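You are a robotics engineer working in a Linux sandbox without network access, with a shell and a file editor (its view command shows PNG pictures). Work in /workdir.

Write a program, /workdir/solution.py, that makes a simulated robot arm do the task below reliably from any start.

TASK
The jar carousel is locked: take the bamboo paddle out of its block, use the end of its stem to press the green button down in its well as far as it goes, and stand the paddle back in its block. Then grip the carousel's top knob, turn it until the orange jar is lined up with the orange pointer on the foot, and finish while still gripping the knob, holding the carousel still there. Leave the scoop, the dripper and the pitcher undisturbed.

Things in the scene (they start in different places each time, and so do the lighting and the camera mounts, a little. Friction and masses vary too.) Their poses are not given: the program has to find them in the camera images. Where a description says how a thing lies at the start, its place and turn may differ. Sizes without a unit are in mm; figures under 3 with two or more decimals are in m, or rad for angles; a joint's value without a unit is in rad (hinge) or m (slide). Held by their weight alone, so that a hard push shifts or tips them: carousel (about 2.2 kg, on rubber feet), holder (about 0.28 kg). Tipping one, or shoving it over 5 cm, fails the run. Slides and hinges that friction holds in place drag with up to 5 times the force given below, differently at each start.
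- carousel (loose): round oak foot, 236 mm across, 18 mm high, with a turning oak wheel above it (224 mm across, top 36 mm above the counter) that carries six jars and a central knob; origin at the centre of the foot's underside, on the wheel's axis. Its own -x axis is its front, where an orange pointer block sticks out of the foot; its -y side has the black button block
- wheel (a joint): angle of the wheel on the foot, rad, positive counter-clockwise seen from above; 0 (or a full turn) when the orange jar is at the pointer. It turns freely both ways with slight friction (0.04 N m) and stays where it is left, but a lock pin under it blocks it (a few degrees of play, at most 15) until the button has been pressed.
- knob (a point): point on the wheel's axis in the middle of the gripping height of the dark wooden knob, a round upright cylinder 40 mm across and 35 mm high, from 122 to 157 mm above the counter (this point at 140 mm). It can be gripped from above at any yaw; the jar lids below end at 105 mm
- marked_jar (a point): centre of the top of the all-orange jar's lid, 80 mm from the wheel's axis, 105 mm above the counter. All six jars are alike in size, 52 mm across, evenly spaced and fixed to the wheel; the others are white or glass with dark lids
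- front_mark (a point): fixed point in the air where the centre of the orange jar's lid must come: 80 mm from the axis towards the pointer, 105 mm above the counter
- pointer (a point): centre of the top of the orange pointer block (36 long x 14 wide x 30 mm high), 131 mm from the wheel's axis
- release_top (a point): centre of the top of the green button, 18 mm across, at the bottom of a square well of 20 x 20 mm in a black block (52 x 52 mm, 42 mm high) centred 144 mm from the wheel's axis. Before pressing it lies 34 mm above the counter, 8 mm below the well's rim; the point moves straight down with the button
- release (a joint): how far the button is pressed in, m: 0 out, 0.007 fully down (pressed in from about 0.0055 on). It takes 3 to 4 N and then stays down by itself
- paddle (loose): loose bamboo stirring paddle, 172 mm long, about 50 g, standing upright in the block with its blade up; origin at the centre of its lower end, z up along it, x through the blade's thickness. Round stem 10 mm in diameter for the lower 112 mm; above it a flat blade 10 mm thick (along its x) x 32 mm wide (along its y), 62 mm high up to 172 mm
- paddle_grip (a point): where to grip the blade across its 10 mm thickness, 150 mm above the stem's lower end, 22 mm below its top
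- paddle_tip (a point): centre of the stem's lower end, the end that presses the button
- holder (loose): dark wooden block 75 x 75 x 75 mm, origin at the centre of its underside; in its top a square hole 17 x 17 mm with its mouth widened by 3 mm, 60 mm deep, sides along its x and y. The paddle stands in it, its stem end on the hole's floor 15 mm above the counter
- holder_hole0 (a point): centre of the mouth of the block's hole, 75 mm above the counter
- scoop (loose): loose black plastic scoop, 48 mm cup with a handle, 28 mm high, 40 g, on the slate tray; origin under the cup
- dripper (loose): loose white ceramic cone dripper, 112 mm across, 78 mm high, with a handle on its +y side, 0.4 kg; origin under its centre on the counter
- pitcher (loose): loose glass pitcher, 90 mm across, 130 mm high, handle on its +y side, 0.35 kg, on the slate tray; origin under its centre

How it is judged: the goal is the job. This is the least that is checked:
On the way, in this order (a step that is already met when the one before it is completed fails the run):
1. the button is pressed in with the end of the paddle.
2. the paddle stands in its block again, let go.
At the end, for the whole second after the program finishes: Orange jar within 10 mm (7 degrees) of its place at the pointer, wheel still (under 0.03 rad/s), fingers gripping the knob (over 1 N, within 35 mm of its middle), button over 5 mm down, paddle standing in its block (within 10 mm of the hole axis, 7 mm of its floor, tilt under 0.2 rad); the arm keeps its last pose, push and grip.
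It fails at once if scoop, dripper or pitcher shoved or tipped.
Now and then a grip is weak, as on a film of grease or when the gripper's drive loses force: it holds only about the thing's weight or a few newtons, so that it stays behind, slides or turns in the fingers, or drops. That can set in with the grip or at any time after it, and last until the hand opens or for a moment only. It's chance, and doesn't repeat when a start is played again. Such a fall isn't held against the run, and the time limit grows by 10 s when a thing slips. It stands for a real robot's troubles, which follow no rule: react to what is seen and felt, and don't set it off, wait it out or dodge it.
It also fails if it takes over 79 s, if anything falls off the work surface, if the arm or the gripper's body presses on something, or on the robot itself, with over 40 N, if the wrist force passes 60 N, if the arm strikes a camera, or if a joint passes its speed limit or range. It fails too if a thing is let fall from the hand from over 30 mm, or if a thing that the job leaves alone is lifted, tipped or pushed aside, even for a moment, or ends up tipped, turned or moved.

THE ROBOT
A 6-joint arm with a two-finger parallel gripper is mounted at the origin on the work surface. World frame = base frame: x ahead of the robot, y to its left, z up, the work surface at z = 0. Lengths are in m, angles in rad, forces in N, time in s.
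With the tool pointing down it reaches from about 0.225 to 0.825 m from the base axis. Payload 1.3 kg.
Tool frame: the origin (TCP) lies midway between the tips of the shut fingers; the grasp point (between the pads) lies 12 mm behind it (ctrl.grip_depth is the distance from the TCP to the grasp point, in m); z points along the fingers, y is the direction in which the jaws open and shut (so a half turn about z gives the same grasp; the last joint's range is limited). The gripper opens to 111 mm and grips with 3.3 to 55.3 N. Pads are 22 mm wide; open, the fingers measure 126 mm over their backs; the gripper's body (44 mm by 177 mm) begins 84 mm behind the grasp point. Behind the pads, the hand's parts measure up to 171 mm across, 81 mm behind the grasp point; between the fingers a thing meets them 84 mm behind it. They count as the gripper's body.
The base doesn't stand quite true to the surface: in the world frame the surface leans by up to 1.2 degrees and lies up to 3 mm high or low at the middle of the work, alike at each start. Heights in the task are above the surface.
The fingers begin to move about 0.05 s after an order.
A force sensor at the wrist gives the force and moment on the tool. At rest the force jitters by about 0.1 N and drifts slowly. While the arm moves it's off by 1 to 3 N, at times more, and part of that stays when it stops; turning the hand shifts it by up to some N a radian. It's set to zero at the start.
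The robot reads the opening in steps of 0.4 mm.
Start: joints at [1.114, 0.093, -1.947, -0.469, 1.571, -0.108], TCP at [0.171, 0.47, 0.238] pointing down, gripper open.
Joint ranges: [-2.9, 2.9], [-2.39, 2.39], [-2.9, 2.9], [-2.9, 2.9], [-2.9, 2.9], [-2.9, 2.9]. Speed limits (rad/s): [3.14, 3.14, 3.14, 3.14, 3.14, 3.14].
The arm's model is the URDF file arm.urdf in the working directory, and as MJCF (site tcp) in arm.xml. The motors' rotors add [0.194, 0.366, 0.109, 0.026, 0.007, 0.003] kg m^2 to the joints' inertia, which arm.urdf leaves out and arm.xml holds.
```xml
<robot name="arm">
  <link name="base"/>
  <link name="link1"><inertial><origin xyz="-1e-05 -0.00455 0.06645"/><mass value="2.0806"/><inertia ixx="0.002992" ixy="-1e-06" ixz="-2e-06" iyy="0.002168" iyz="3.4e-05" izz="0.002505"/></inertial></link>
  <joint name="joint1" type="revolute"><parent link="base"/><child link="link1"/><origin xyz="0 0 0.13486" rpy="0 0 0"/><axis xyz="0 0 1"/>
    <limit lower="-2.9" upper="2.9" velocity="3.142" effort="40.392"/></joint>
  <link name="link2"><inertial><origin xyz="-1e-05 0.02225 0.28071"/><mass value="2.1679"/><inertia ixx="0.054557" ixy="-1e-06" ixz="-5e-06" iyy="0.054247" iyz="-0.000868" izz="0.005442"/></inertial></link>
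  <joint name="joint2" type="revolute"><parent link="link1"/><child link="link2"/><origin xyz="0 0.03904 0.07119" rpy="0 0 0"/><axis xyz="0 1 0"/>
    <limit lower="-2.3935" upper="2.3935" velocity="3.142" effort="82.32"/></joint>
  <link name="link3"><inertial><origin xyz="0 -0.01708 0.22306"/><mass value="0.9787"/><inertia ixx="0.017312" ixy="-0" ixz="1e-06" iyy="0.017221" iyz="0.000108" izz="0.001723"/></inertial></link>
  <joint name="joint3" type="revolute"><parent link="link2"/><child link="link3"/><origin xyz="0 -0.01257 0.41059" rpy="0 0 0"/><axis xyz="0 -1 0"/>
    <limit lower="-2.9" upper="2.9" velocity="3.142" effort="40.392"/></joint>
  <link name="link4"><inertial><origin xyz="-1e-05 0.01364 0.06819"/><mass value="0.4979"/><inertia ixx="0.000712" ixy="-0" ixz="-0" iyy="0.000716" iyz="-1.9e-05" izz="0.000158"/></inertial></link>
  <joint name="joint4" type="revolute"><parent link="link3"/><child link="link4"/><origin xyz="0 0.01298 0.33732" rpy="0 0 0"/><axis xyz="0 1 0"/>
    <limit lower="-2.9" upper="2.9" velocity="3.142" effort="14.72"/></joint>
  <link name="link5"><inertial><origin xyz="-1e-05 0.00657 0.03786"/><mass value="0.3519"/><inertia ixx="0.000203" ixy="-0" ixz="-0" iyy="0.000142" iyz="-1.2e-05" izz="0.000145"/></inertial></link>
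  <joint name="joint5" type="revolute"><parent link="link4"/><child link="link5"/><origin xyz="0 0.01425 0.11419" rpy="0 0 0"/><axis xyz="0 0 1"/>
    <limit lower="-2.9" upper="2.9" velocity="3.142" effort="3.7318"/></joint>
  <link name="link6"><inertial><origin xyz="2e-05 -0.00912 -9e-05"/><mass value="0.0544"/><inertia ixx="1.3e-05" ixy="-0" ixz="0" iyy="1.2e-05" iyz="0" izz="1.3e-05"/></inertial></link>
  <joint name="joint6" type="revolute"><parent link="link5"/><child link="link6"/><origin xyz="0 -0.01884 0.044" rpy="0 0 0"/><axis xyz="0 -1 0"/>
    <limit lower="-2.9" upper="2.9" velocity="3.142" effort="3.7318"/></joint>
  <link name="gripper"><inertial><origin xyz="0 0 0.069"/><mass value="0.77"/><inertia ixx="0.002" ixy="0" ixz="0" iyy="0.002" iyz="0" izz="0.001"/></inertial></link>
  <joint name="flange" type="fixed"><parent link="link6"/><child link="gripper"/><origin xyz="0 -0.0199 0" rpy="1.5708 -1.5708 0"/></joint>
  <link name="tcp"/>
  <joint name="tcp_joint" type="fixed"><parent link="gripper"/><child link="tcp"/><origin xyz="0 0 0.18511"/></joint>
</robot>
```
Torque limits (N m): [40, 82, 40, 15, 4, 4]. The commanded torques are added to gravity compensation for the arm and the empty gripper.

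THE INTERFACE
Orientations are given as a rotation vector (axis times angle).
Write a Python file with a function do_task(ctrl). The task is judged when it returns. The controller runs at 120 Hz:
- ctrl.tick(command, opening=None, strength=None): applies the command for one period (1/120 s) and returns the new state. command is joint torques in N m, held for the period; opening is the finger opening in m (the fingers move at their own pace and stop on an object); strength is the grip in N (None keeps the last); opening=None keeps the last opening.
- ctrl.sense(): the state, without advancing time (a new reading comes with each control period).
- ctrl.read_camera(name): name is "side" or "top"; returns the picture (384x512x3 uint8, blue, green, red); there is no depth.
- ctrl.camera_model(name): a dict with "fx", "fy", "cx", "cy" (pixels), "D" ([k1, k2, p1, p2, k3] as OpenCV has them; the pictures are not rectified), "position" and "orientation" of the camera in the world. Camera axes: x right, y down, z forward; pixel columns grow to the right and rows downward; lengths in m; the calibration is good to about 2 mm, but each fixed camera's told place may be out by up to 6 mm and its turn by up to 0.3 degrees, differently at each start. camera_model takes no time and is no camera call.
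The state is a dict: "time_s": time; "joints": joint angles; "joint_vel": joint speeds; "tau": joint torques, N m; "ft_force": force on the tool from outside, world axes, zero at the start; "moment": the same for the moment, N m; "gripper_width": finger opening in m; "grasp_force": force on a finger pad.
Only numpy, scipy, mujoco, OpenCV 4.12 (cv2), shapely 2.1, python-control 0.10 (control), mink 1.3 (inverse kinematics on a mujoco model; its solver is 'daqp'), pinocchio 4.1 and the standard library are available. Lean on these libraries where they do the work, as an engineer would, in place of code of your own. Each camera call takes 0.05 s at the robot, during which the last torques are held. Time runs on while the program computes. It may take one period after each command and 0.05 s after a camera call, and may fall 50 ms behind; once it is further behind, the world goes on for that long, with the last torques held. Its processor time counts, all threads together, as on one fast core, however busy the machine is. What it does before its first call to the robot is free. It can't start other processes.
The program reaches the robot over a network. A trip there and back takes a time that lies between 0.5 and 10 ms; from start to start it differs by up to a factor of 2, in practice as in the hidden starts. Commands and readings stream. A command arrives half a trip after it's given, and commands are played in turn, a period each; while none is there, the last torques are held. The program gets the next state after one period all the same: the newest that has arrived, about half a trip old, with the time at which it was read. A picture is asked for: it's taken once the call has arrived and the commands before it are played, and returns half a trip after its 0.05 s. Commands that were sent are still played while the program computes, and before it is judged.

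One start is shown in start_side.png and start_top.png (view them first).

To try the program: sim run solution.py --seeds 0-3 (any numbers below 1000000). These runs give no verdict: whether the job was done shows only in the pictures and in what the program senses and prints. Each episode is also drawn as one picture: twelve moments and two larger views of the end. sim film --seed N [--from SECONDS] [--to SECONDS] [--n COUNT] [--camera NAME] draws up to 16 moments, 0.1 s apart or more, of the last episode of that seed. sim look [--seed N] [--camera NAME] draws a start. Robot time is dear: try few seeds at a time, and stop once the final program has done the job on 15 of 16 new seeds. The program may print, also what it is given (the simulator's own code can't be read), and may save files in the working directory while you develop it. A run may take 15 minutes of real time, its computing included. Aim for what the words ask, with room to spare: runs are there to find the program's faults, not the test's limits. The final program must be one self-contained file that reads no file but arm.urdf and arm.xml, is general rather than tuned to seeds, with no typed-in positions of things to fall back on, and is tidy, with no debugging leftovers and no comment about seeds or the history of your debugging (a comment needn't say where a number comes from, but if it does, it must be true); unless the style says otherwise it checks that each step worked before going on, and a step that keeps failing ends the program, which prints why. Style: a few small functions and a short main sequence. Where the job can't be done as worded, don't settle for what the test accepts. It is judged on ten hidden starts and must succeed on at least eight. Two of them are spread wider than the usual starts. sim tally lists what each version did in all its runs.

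View /workdir/start_side.png

View /workdir/start_top.png

```bash
cd /workdir; ls -la; cat arm.xml; sim --help; nproc; python -V
```

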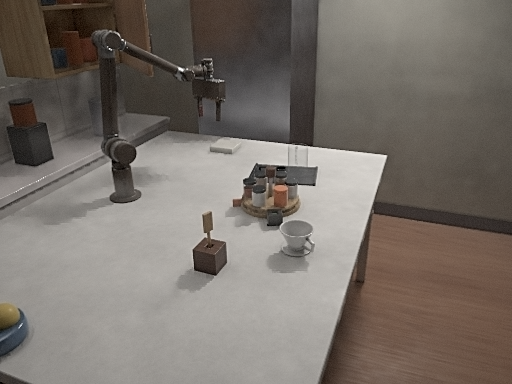

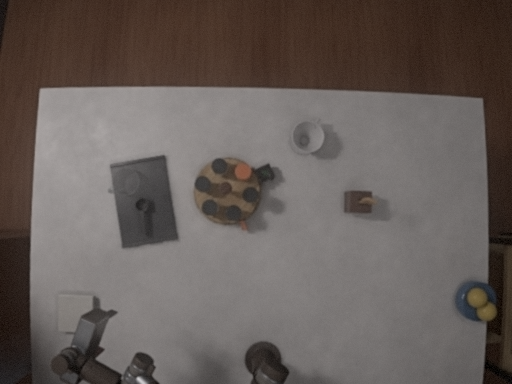

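```text
total 500
drwxr-xr-x  3 agent agent   4096 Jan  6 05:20 .
drwxr-xr-x 23 root  root    4096 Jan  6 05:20 ..
-rw-r--r--  1 agent agent   3042 Jan  1  1970 arm.urdf
-rw-r--r--  1 agent agent   2086 Jan  1  1970 arm.xml
drwxr-xr-x  2 agent agent   4096 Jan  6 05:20 pics
-rw-r--r--  1 agent agent 256038 Jan  1  1970 start_side.png
-rw-r--r--  1 agent agent 230789 Jan  1  1970 start_top.png
<mujoco model="arm">
  <compiler angle="radian" eulerseq="XYZ"/>
  <worldbody>
    <body name="link1" pos="0 0 0.13486" euler="0 0 0">
      <joint name="joint1" axis="0 0 1" range="-2.9 2.9" armature="0.194"/>
      <inertial pos="-1e-05 -0.00455 0.06645" mass="2.0806" fullinertia="0.002992 0.002168 0.002505 -1e-06 -2e-06 3.4e-05"/>
      <body name="link2" pos="0 0.03904 0.07119" euler="0 0 0">
        <joint name="joint2" axis="0 1 0" range="-2.3935 2.3935" armature="0.366"/>
        <inertial pos="-1e-05 0.02225 0.28071" mass="2.1679" fullinertia="0.054557 0.054247 0.005442 -1e-06 -5e-06 -0.000868"/>
        <body name="link3" pos="0 -0.01257 0.41059" euler="0 0 0">
          <joint name="joint3" axis="0 -1 0" range="-2.9 2.9" armature="0.109"/>
          <inertial pos="0 -0.01708 0.22306" mass="0.9787" fullinertia="0.017312 0.017221 0.001723 -0 1e-06 0.000108"/>
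          <body name="link4" pos="0 0.01298 0.33732" euler="0 0 0">
            <joint name="joint4" axis="0 1 0" range="-2.9 2.9" armature="0.0262"/>
            <inertial pos="-1e-05 0.01364 0.06819" mass="0.4979" fullinertia="0.000712 0.000716 0.000158 -0 -0 -1.9e-05"/>
            <body name="link5" pos="0 0.01425 0.11419" euler="0 0 0">
              <joint name="joint5" axis="0 0 1" range="-2.9 2.9" armature="0.00687"/>
              <inertial pos="-1e-05 0.00657 0.03786" mass="0.3519" fullinertia="0.000203 0.000142 0.000145 -0 -0 -1.2e-05"/>
              <body name="link6" pos="0 -0.01884 0.044" euler="0 0 0">
                <joint name="joint6" axis="0 -1 0" range="-2.9 2.9" armature="0.00334"/>
                <inertial pos="2e-05 -0.00912 -9e-05" mass="0.0544" fullinertia="1.3e-05 1.2e-05 1.3e-05 -0 0 0"/>
                <body name="gripper" pos="0 -0.0199 0" euler="1.5708 -1.5708 0">
                  <inertial pos="0 0 0.069" mass="0.77" diaginertia="0.002 0.002 0.001"/>
                  <site name="tcp" pos="0 0 0.18511"/>
                </body>
              </body>
            </body>
          </body>
        </body>
      </body>
    </body>
  </worldbody>
</mujoco>usage: sim [-h] {run,look,film,tally} ...

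positional arguments:
  {run,look,film,tally}

options:
  -h, --help            show this help message and exit
4
Python 3.13.15
```

```bash
cd /workdir; sim run --help; sim look --help; sim film --help; sim tally; ls pics; cat > probe.py <<'E'
import numpy as np, cv2, pickle, time, os
def do_task(ctrl):
    d={}
    for n in ("side","top"):
        d[n]=[ctrl.read_camera(n) for _ in range(3)]
        d[n+"_m"]=ctrl.camera_model(n)
        print(d[n+"_m"])
    print(ctrl.sense(), ctrl.grip_depth, [a for a in dir(ctrl) if a[0]!='_'], os.getcwd())
    os.makedirs("data",exist_ok=True)
    pickle.dump(d,open("data/%d.pkl"%time.time_ns(),"wb"))
E
time sim run probe.py --seeds 0-1; ls data pics
```

```text
usage: sim run [-h] [--seeds SEEDS] [--film] program

positional arguments:
  program

options:
  -h, --help     show this help message and exit
  --seeds SEEDS
  --film
usage: sim look [-h] [--seed SEED] [--camera CAMERA]

options:
  -h, --help       show this help message and exit
  --seed SEED
  --camera CAMERA
usage: sim film [-h] [--seed SEED] [--from START] [--to STOP] [--n N]
                [--camera CAMERA]

options:
  -h, --help       show this help message and exit
  --seed SEED
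  --from START
  --to STOP
  --n N
  --camera CAMERA
no runs yet
seed 0: ran (1.61 s)
  peaks (forces smoothed over 0.04 s; joint_speed as a share of its limit): {'wrist_N': 3.05, 'joint_speed': 0.08}
  printed:
    {'fx': 423.54195962631763, 'fy': 423.54195962631763, 'cx': 262.34481849532824, 'cy': 185.67597052468332, 'D': array([-0.03461876,  0.        ,  0.        ,  0.        ,  0.        ]), 'position': array([ 1.08810582, -1.28671379,  0.7778759 ]), 'orientation': array([-1.97203731, -0.3586931 ,  0.22151499])}
    {'fx': 356.2632552056587, 'fy': 356.2632552056587, 'cx': 249.62532105993844, 'cy': 193.114549119114, 'D': array([-0.11486884,  0.        ,  0.        ,  0.        ,  0.        ]), 'position': array([0.51112893, 0.07477393, 1.25779176]), 'orientation': array([-2.18354859,  2.19881502, -0.08896447])}
    {'time_s': 0.3083, 'joints': array([ 1.11336448,  0.10533714, -1.95571769, -0.45734941,  1.56833163,
           -0.10754174]), 'joint_vel': array([ 2.12746509e-04, -1.16775978e-04,  4.87437552e-04, -6.71543608e-05,
           -3.72892795e-04,  2.36028884e-04]), 'tau': array([ 2.28056850e-02, -1.05475641e+01,  8.93975132e+00, -2.12620132e+00,
           -4.59726015e-03,  6.66826873e-03]), 'ft_force': array([-0.32573657,  0.26009541, -0.40900974]), 'moment': array([-0.00832191,  0.0078455 ,  0.00017725]), 'grasp_force': 0.0, 'gripper_width': 0.111027} 0.0115 ['IKError', 'camera_model', 'grip_depth', 'read_camera', 'sense', 'tick'] /workdir
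seed 1: ran (1.61 s)
  peaks (forces smoothed over 0.04 s; joint_speed as a share of its limit): {'wrist_N': 3.05, 'joint_speed': 0.08}
  printed:
    {'fx': 423.54195962631763, 'fy': 423.54195962631763, 'cx': 262.34481849532824, 'cy': 185.67597052468332, 'D': array([-0.03461876,  0.        ,  0.        ,  0.        ,  0.        ]), 'position': array([ 1.08767865, -1.27225777,  0.79216699]), 'orientation': array([-1.9919057 , -0.3226343 ,  0.24527801])}
    {'fx': 356.2632552056587, 'fy': 356.2632552056587, 'cx': 249.62532105993844, 'cy': 193.114549119114, 'D': array([-0.11486884,  0.        ,  0.        ,  0.        ,  0.        ]), 'position': array([0.4936319 , 0.08553258, 1.27876419]), 'orientation': array([-2.1623154 ,  2.2057366 , -0.09526455])}
    {'time_s': 0.3083, 'joints': array([ 1.11335238,  0.10532344, -1.95571916, -0.45733799,  1.56833192,
           -0.10765983]), 'joint_vel': array([-2.22771146e-06,  2.92073896e-04,  2.36397238e-04, -9.06488537e-04,
           -1.28863979e-04,  5.49638416e-04]), 'tau': array([ 2.08611571e-02, -1.05475131e+01,  8.92982787e+00, -2.13056349e+00,
           -1.22584334e-02, -3.97309844e-03]), 'ft_force': array([ 0.1168264 ,  0.38226894, -0.45228167]), 'moment': array([ 0.01216468, -0.00460687, -0.0040772 ]), 'grasp_force': 0.0, 'gripper_width': 0.111027} 0.0115 ['IKError', 'camera_model', 'grip_depth', 'read_camera', 'sense', 'tick'] /workdir
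2 run
data:
1799212871576924693.pkl
1799212871652791097.pkl

pics:

real	0m3.251s
user	0m0.028s
sys	0m0.004s
```

```bash
cd /workdir; sim look --seed 2; sim look --seed 3 --camera top; ls pics; rm data/*; for s in $(seq 0 15); do sim run probe.py --seeds $s >/dev/null; mv data/1*[0-9][0-9][0-9][0-9].pkl data/s$s.pkl; done; ls data
cat > mont.py <<'E'
import pickle,cv2,numpy as np
for cam in("top","side"):
    ims=[pickle.load(open(f"data/s{i}.pkl","rb"))[cam][0] for i in range(16)]
    cv2.imwrite(f"m_{cam}.png",np.vstack([np.hstack(ims[i*4:i*4+4]) for i in range(4)]))
E
python mont.py
```

View /workdir/m_top.png

View /workdir/m_side.png

```text
picture: /workdir/pics/look_1.png
picture: /workdir/pics/look_2.png
look_1.png
look_2.png
s0.pkl
s1.pkl
s10.pkl
s11.pkl
s12.pkl
s13.pkl
s14.pkl
s15.pkl
s2.pkl
s3.pkl
s4.pkl
s5.pkl
s6.pkl
s7.pkl
s8.pkl
s9.pkl
```

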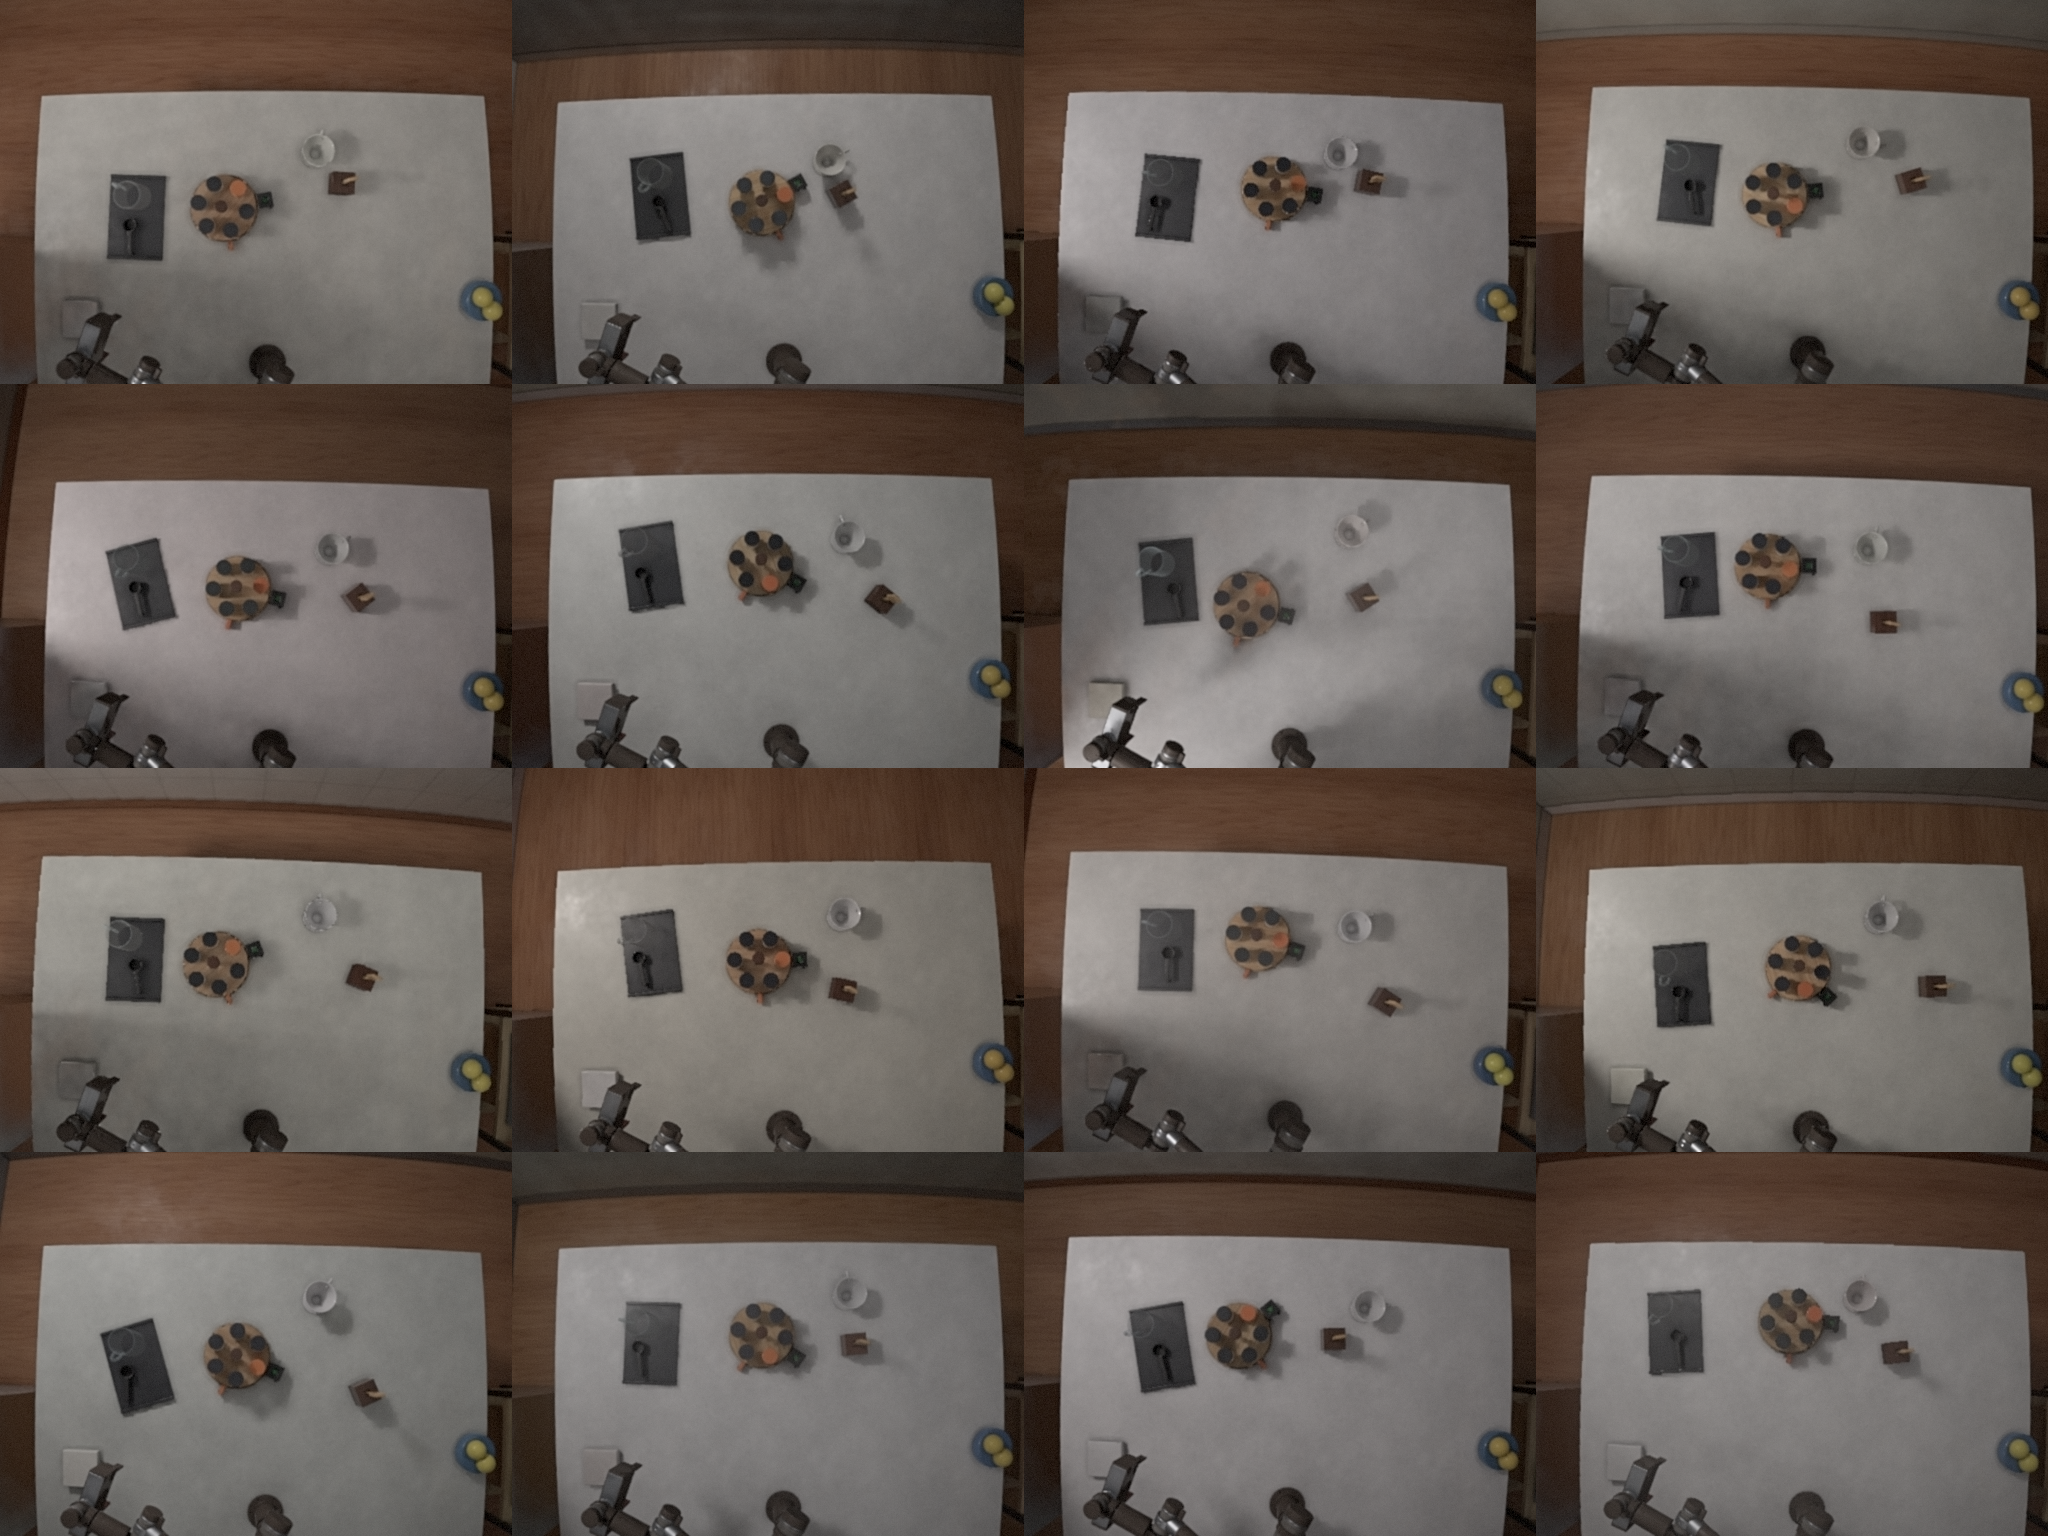

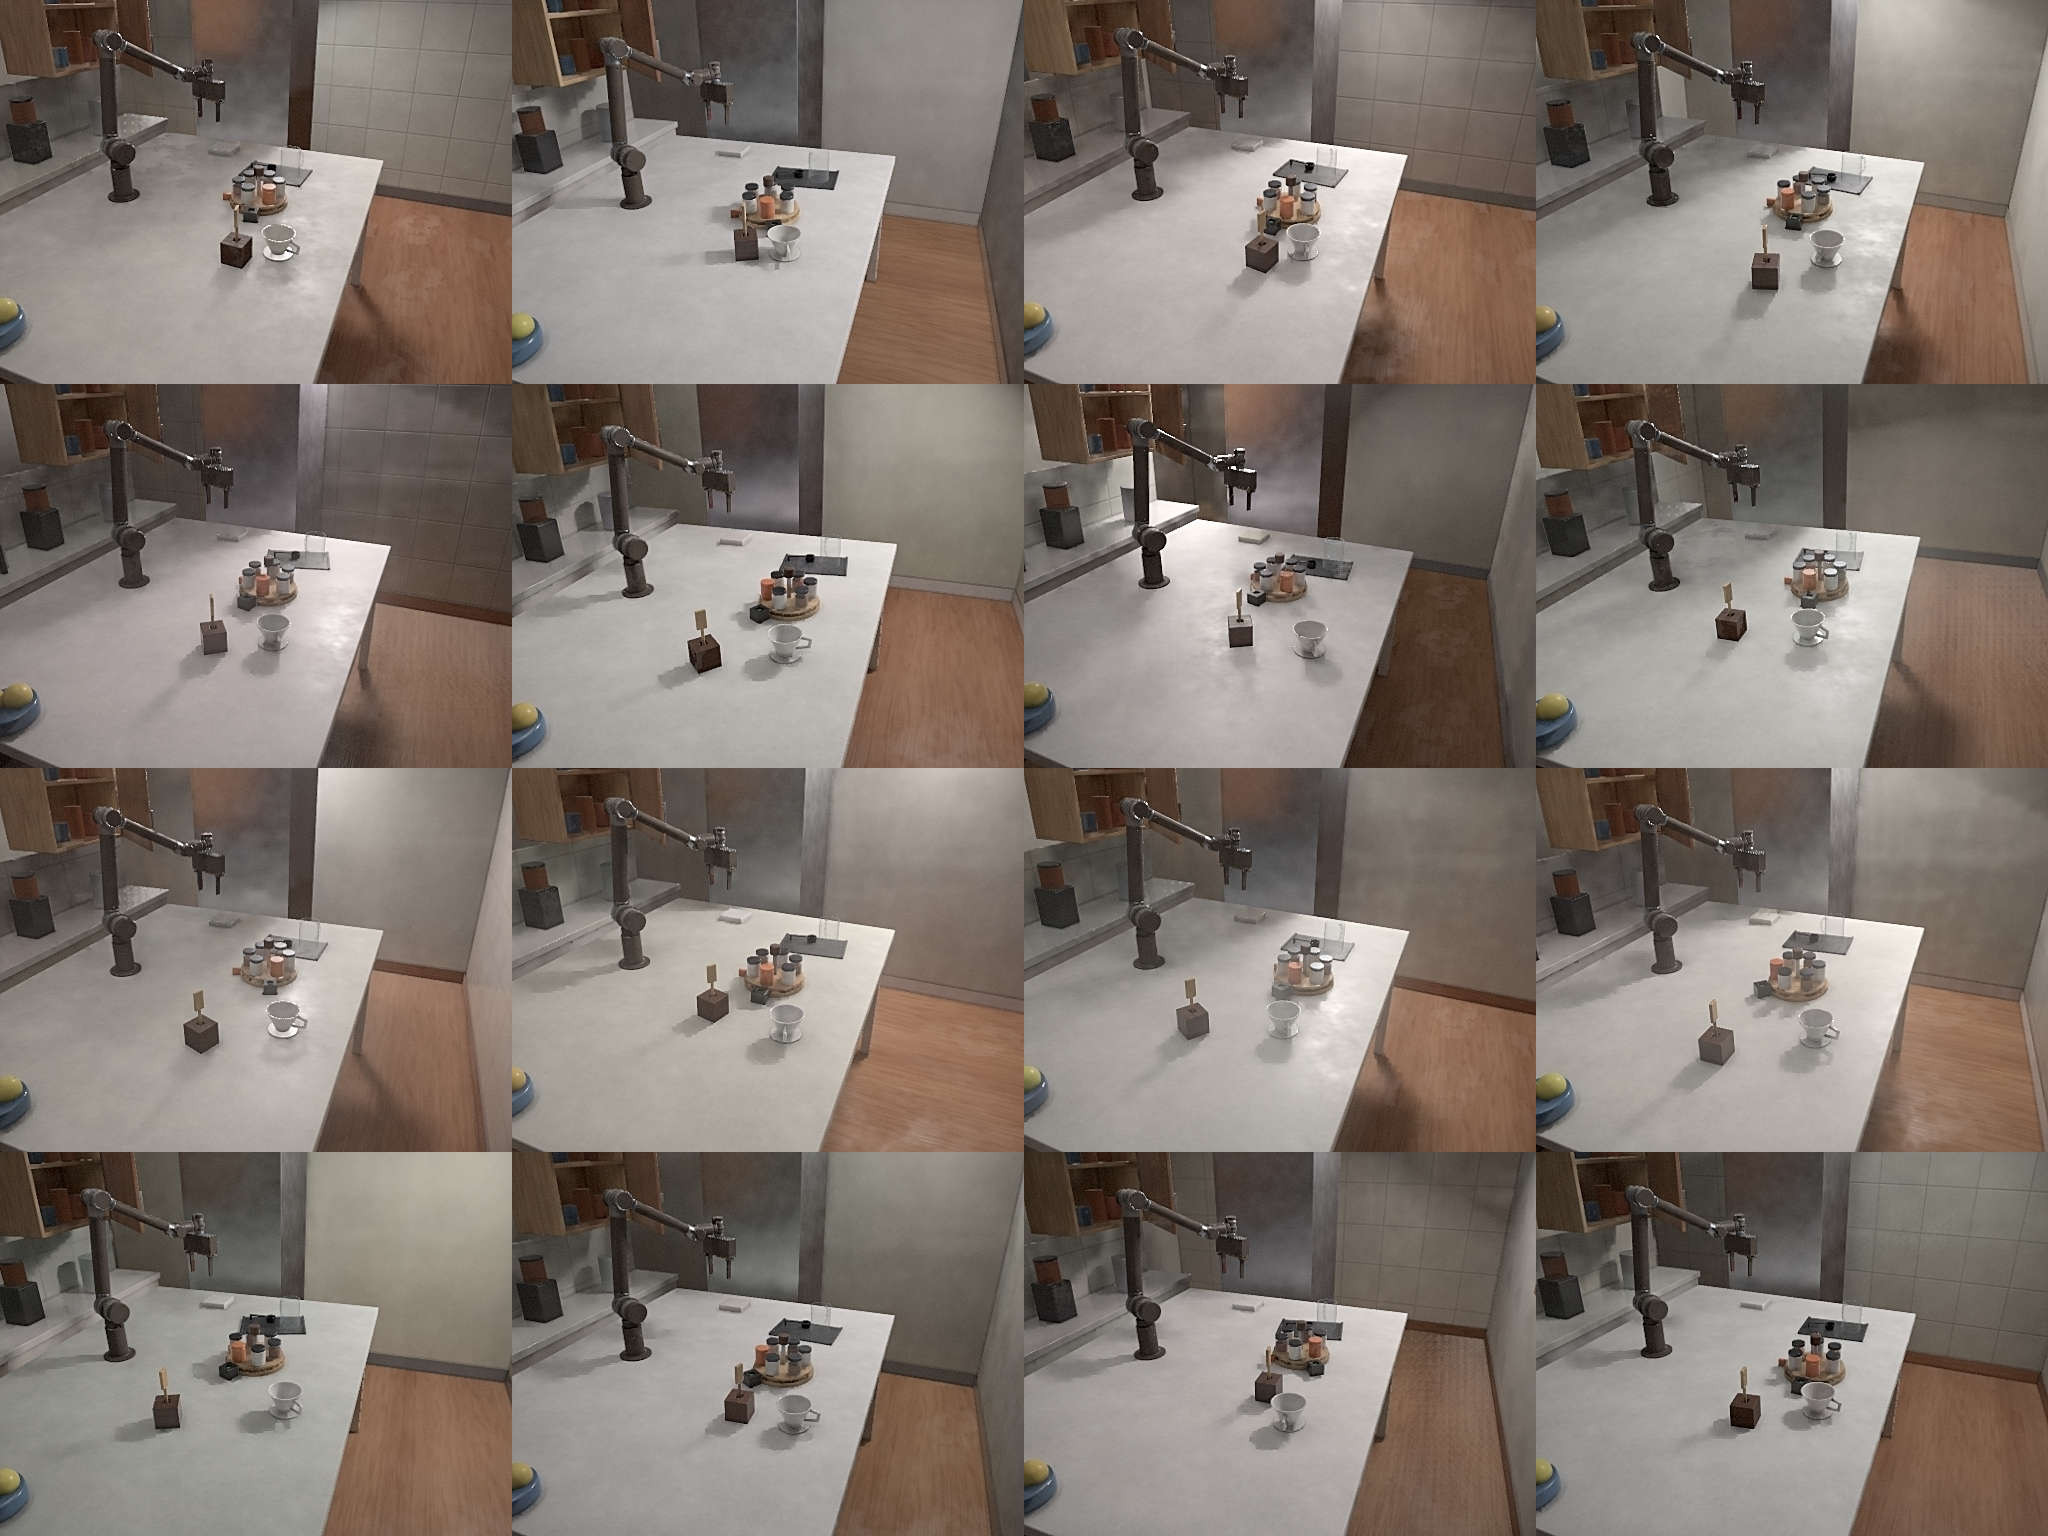

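```bash
cd /workdir; cat > zoom.py <<'E'
import pickle,cv2,numpy as np
for cam,(x0,y0,x1,y1) in(("top",(180,130,400,270)),("side",(140,150,360,290))):
    ims=[np.mean(pickle.load(open(f"data/s{i}.pkl","rb"))[cam],0)[y0:y1,x0:x1] for i in (0,1,4,6,10,13)]
    ims=[cv2.resize(np.clip(i*1.4,0,255).astype(np.uint8),None,fx=4,fy=4,interpolation=cv2.INTER_CUBIC) for i in ims]
    cv2.imwrite(f"z_{cam}.png",np.vstack([np.hstack(ims[i*2:i*2+2]) for i in range(3)]))
d=pickle.load(open("data/s0.pkl","rb"))
for c in("top","side"): print(np.std(np.array(d[c],float),0).mean())
E
python zoom.py
```

View /workdir/z_top.png

View /workdir/z_side.png

```text
1.2556931961178226
1.4297062280407102
```

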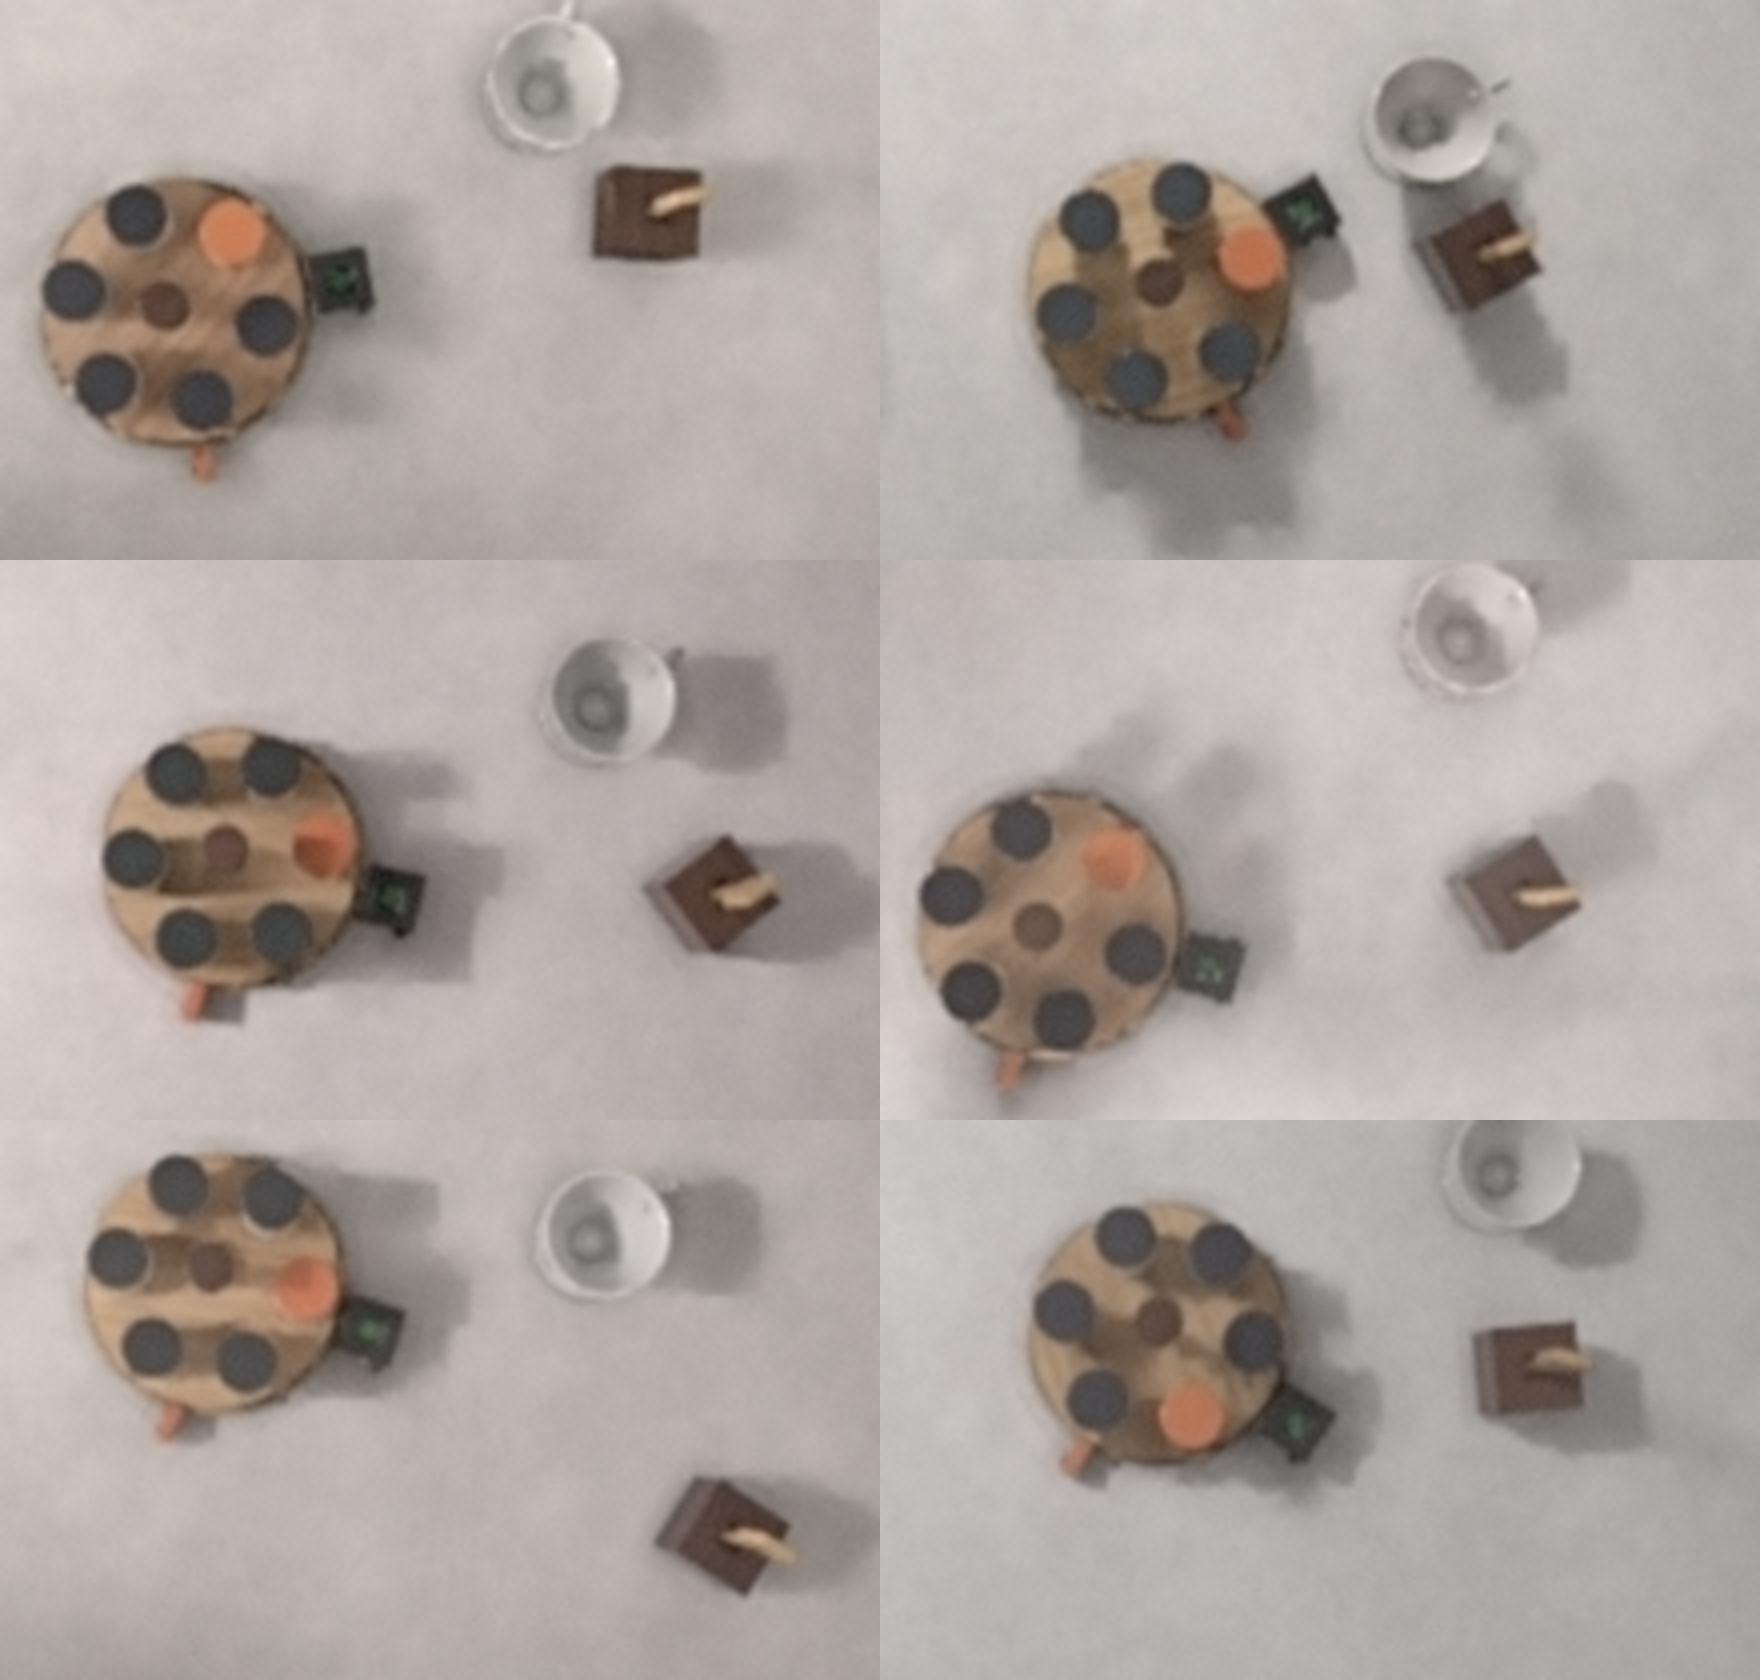

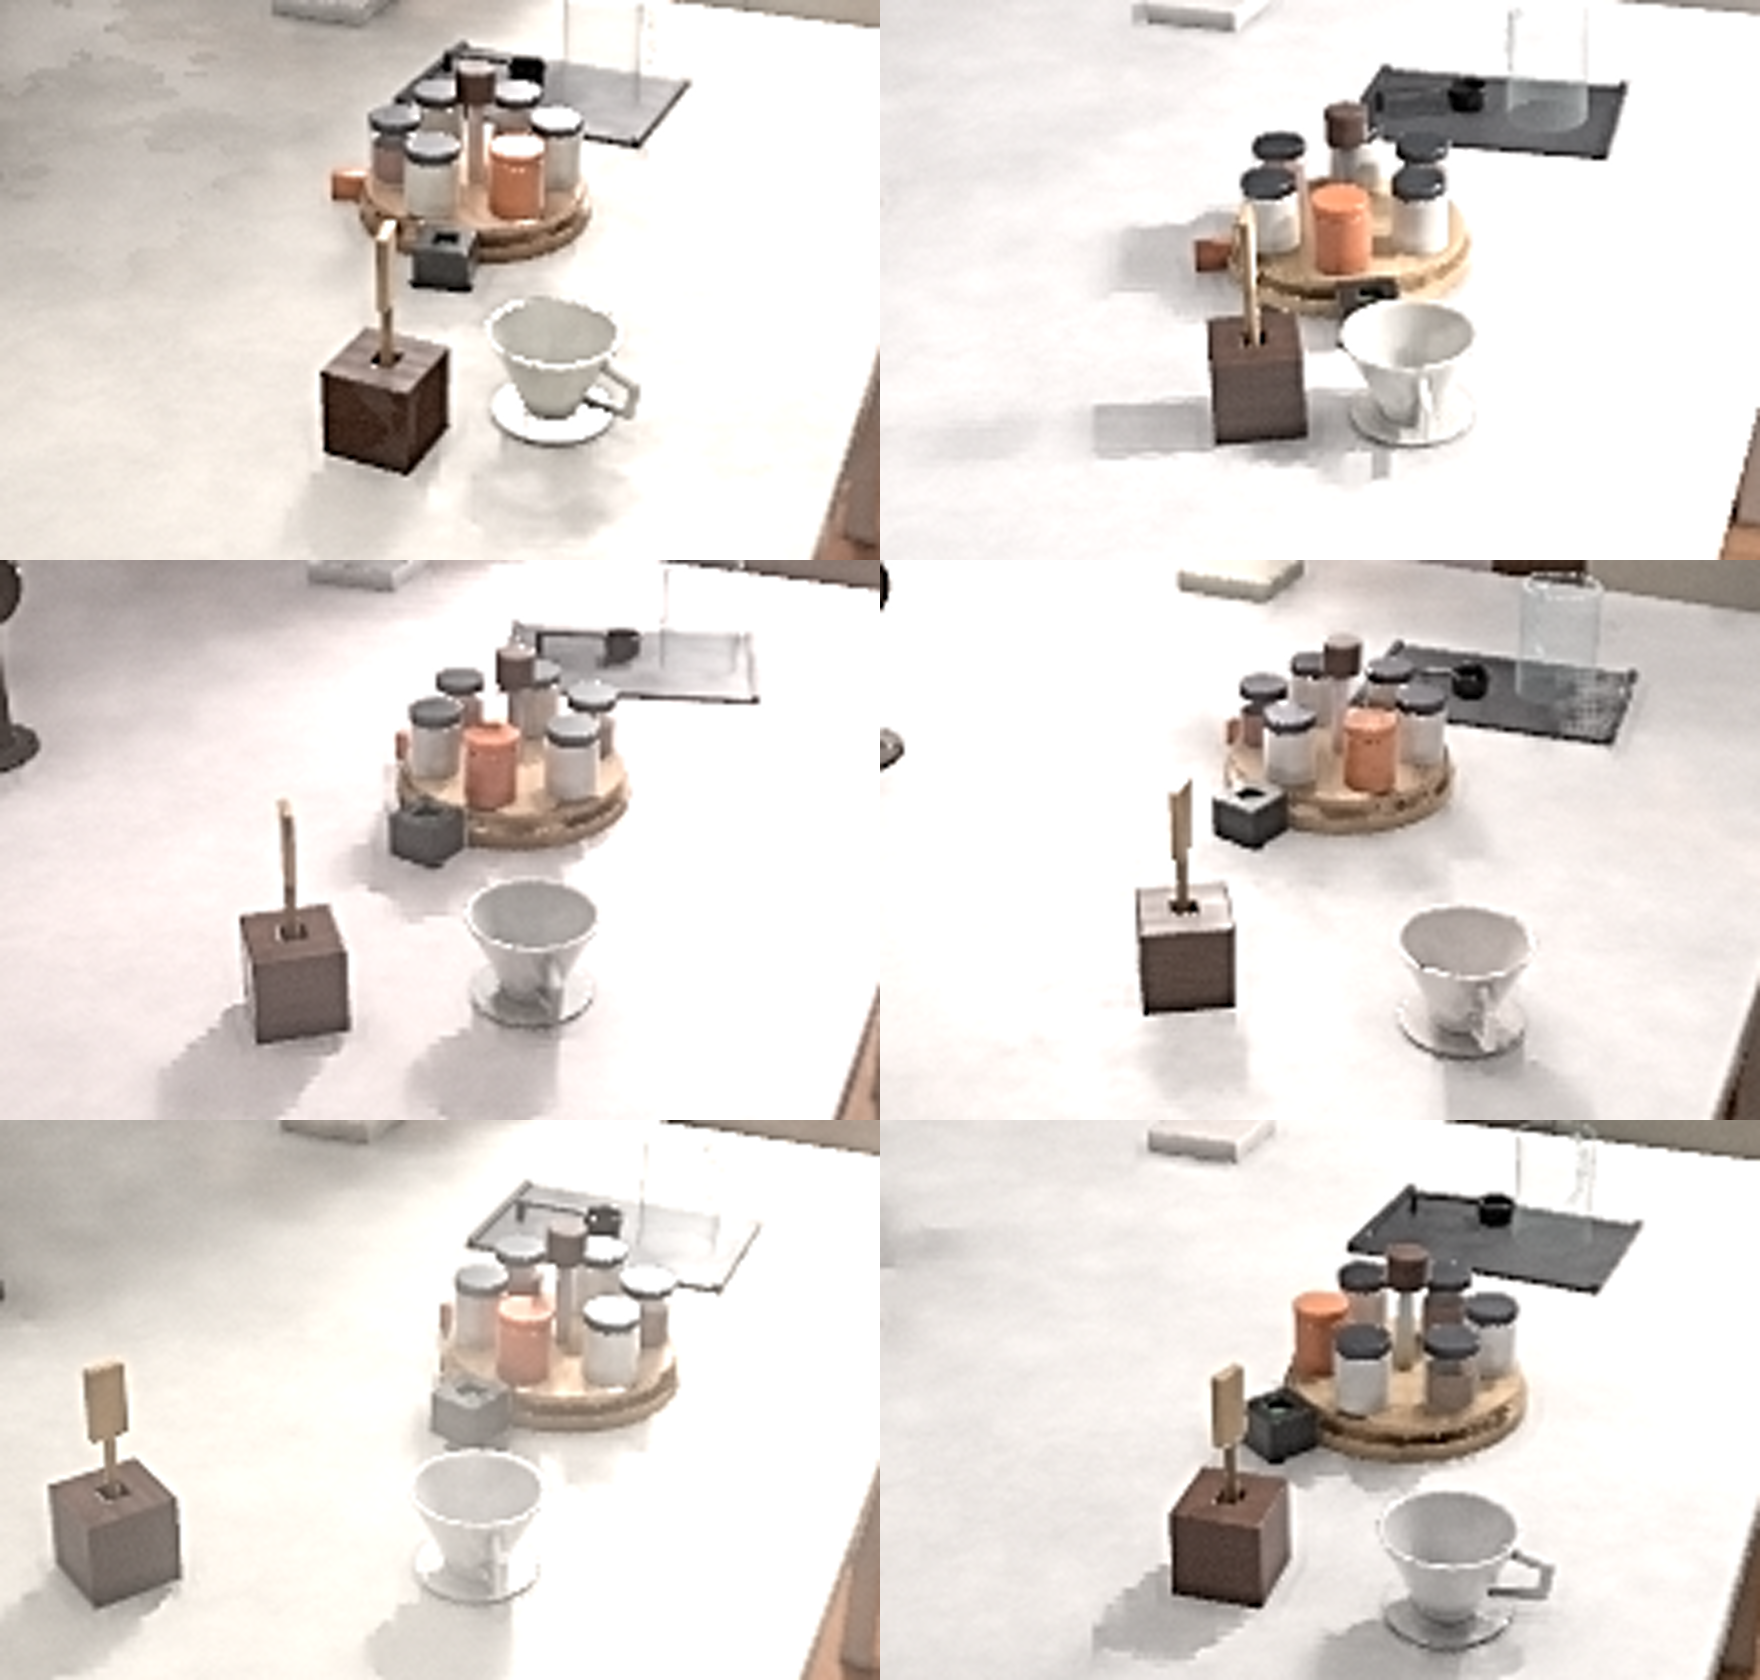

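```bash
cd /workdir; cat > p2.py <<'E'
import numpy as np, cv2, pickle, time, mujoco, mink
from scipy.spatial.transform import Rotation as Rot
m=mujoco.MjModel.from_xml_path("arm.xml"); m.opt.gravity[:]=0; d=mujoco.MjData(m)
conf=mink.Configuration(m); task=mink.FrameTask("tcp","site",1.0,1.0,lm_damping=1e-6)
def ik(q,p,R):
    conf.update(q); task.set_target(mink.SE3.from_rotation_and_translation(mink.SO3.from_matrix(R),np.array(p)))
    for i in range(60):
        v=mink.solve_ik(conf,[task],1.0,"daqp",1e-6); conf.integrate_inplace(v*min(1,0.2/(abs(v).max()+1e-9)),1.0)
    return conf.q.copy()
def down(yaw,tilt=0): return (Rot.from_euler("z",yaw)*Rot.from_euler("y",np.pi-tilt)).as_matrix()
q0=np.array([1.114, 0.093, -1.947, -0.469, 1.571, -0.108])
conf.update(q0); print(conf.get_transform_frame_to_world("tcp","site").as_matrix().round(3))
Q=[];q=q0
for p,R in [((.4,0,.3),down(0)),((.4,-.2,.22),down(0,.7)),((.5,-.2,.22),down(0,1.2)),((.35,-.25,.22),down(-1.0)),((.35,-.25,.22),down(0.6))]:
    q=ik(q,p,R);Q.append(q);print(q.round(2))
def do_task(ctrl):
    s=ctrl.sense(); qr=s["joints"].copy(); I=np.zeros(6); log=[];pics=[]; M=np.zeros((6,6))
    def step(q,v,a,o=None):
        nonlocal s,I
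        d.qpos[:]=q;d.qvel[:]=v;mujoco.mj_forward(m,d); 
        for i in range(6): mujoco.mj_mulM(m,d,M[i],np.eye(6)[i])
        e=q-s["joints"]; I+=M@e*1600/120
        u=M@(a+400*e+32*(v-s["joint_vel"]))+I+d.qfrc_bias
        log.append(np.r_[s["time_s"],q,v,s["joints"],s["joint_vel"],u,s["tau"],s["ft_force"],s["moment"],s["gripper_width"],s["grasp_force"],M@a+d.qfrc_bias])
        s=ctrl.tick(u,o,20)
    def hold(T,o=None):
        for i in range(int(T*120)): step(qr,np.zeros(6),np.zeros(6),o)
    def snap(): pics.append((s["joints"],s["gripper_width"],ctrl.read_camera("top"),ctrl.read_camera("side")))
    hold(.3); snap()
    for q in Q:
        T=2.0; dq=q-qr
        for t in np.arange(1,241)/240:
            step(qr+dq*(10*t**3-15*t**4+6*t**5),dq*(30*t**2-60*t**3+30*t**4)/T,dq*(60*t-180*t**2+120*t**3)/T/T,0.1)
        qr=q; hold(.7); snap(); hold(1.0,0.0); snap()
    t=time.process_time()
    while time.process_time()-t<1: pass
    hold(.5)
    pickle.dump((np.array(log),pics,ctrl.camera_model("top"),ctrl.camera_model("side")),open("data/p2.pkl","wb"))
E
sim run p2.py --seeds 0; python -c "import matplotlib; print(1)"; ls pics
```

```text
seed 0: ran (22.58 s, 0.87 s of it while the program computed)
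  peaks (forces smoothed over 0.04 s; joint_speed as a share of its limit): {'wrist_N': 8.12, 'joint_speed': 0.97}
  printed:
    [[ 0.342  0.94  -0.     0.171]
     [ 0.94  -0.342 -0.     0.47 ]
     [-0.    -0.    -1.     0.238]
     [ 0.     0.     0.     1.   ]]
    [ 0.19 -0.23 -2.04 -0.25  1.54 -2.9 ]
    [ 0.21 -0.01 -2.87 -1.97  1.37 -2.9 ]
    [ 0.13  0.74 -2.58 -2.9   1.38 -2.9 ]
    [-0.75 -0.05 -2.16 -0.54  1.57 -2.89]
    [ 0.82 -1.36 -2.47  0.47  1.47 -2.9 ]
seed 0 drawn, picture: /workdir/pics/film_19_0.png
1 run
1
film_19_0.png
look_1.png
look_2.png
```

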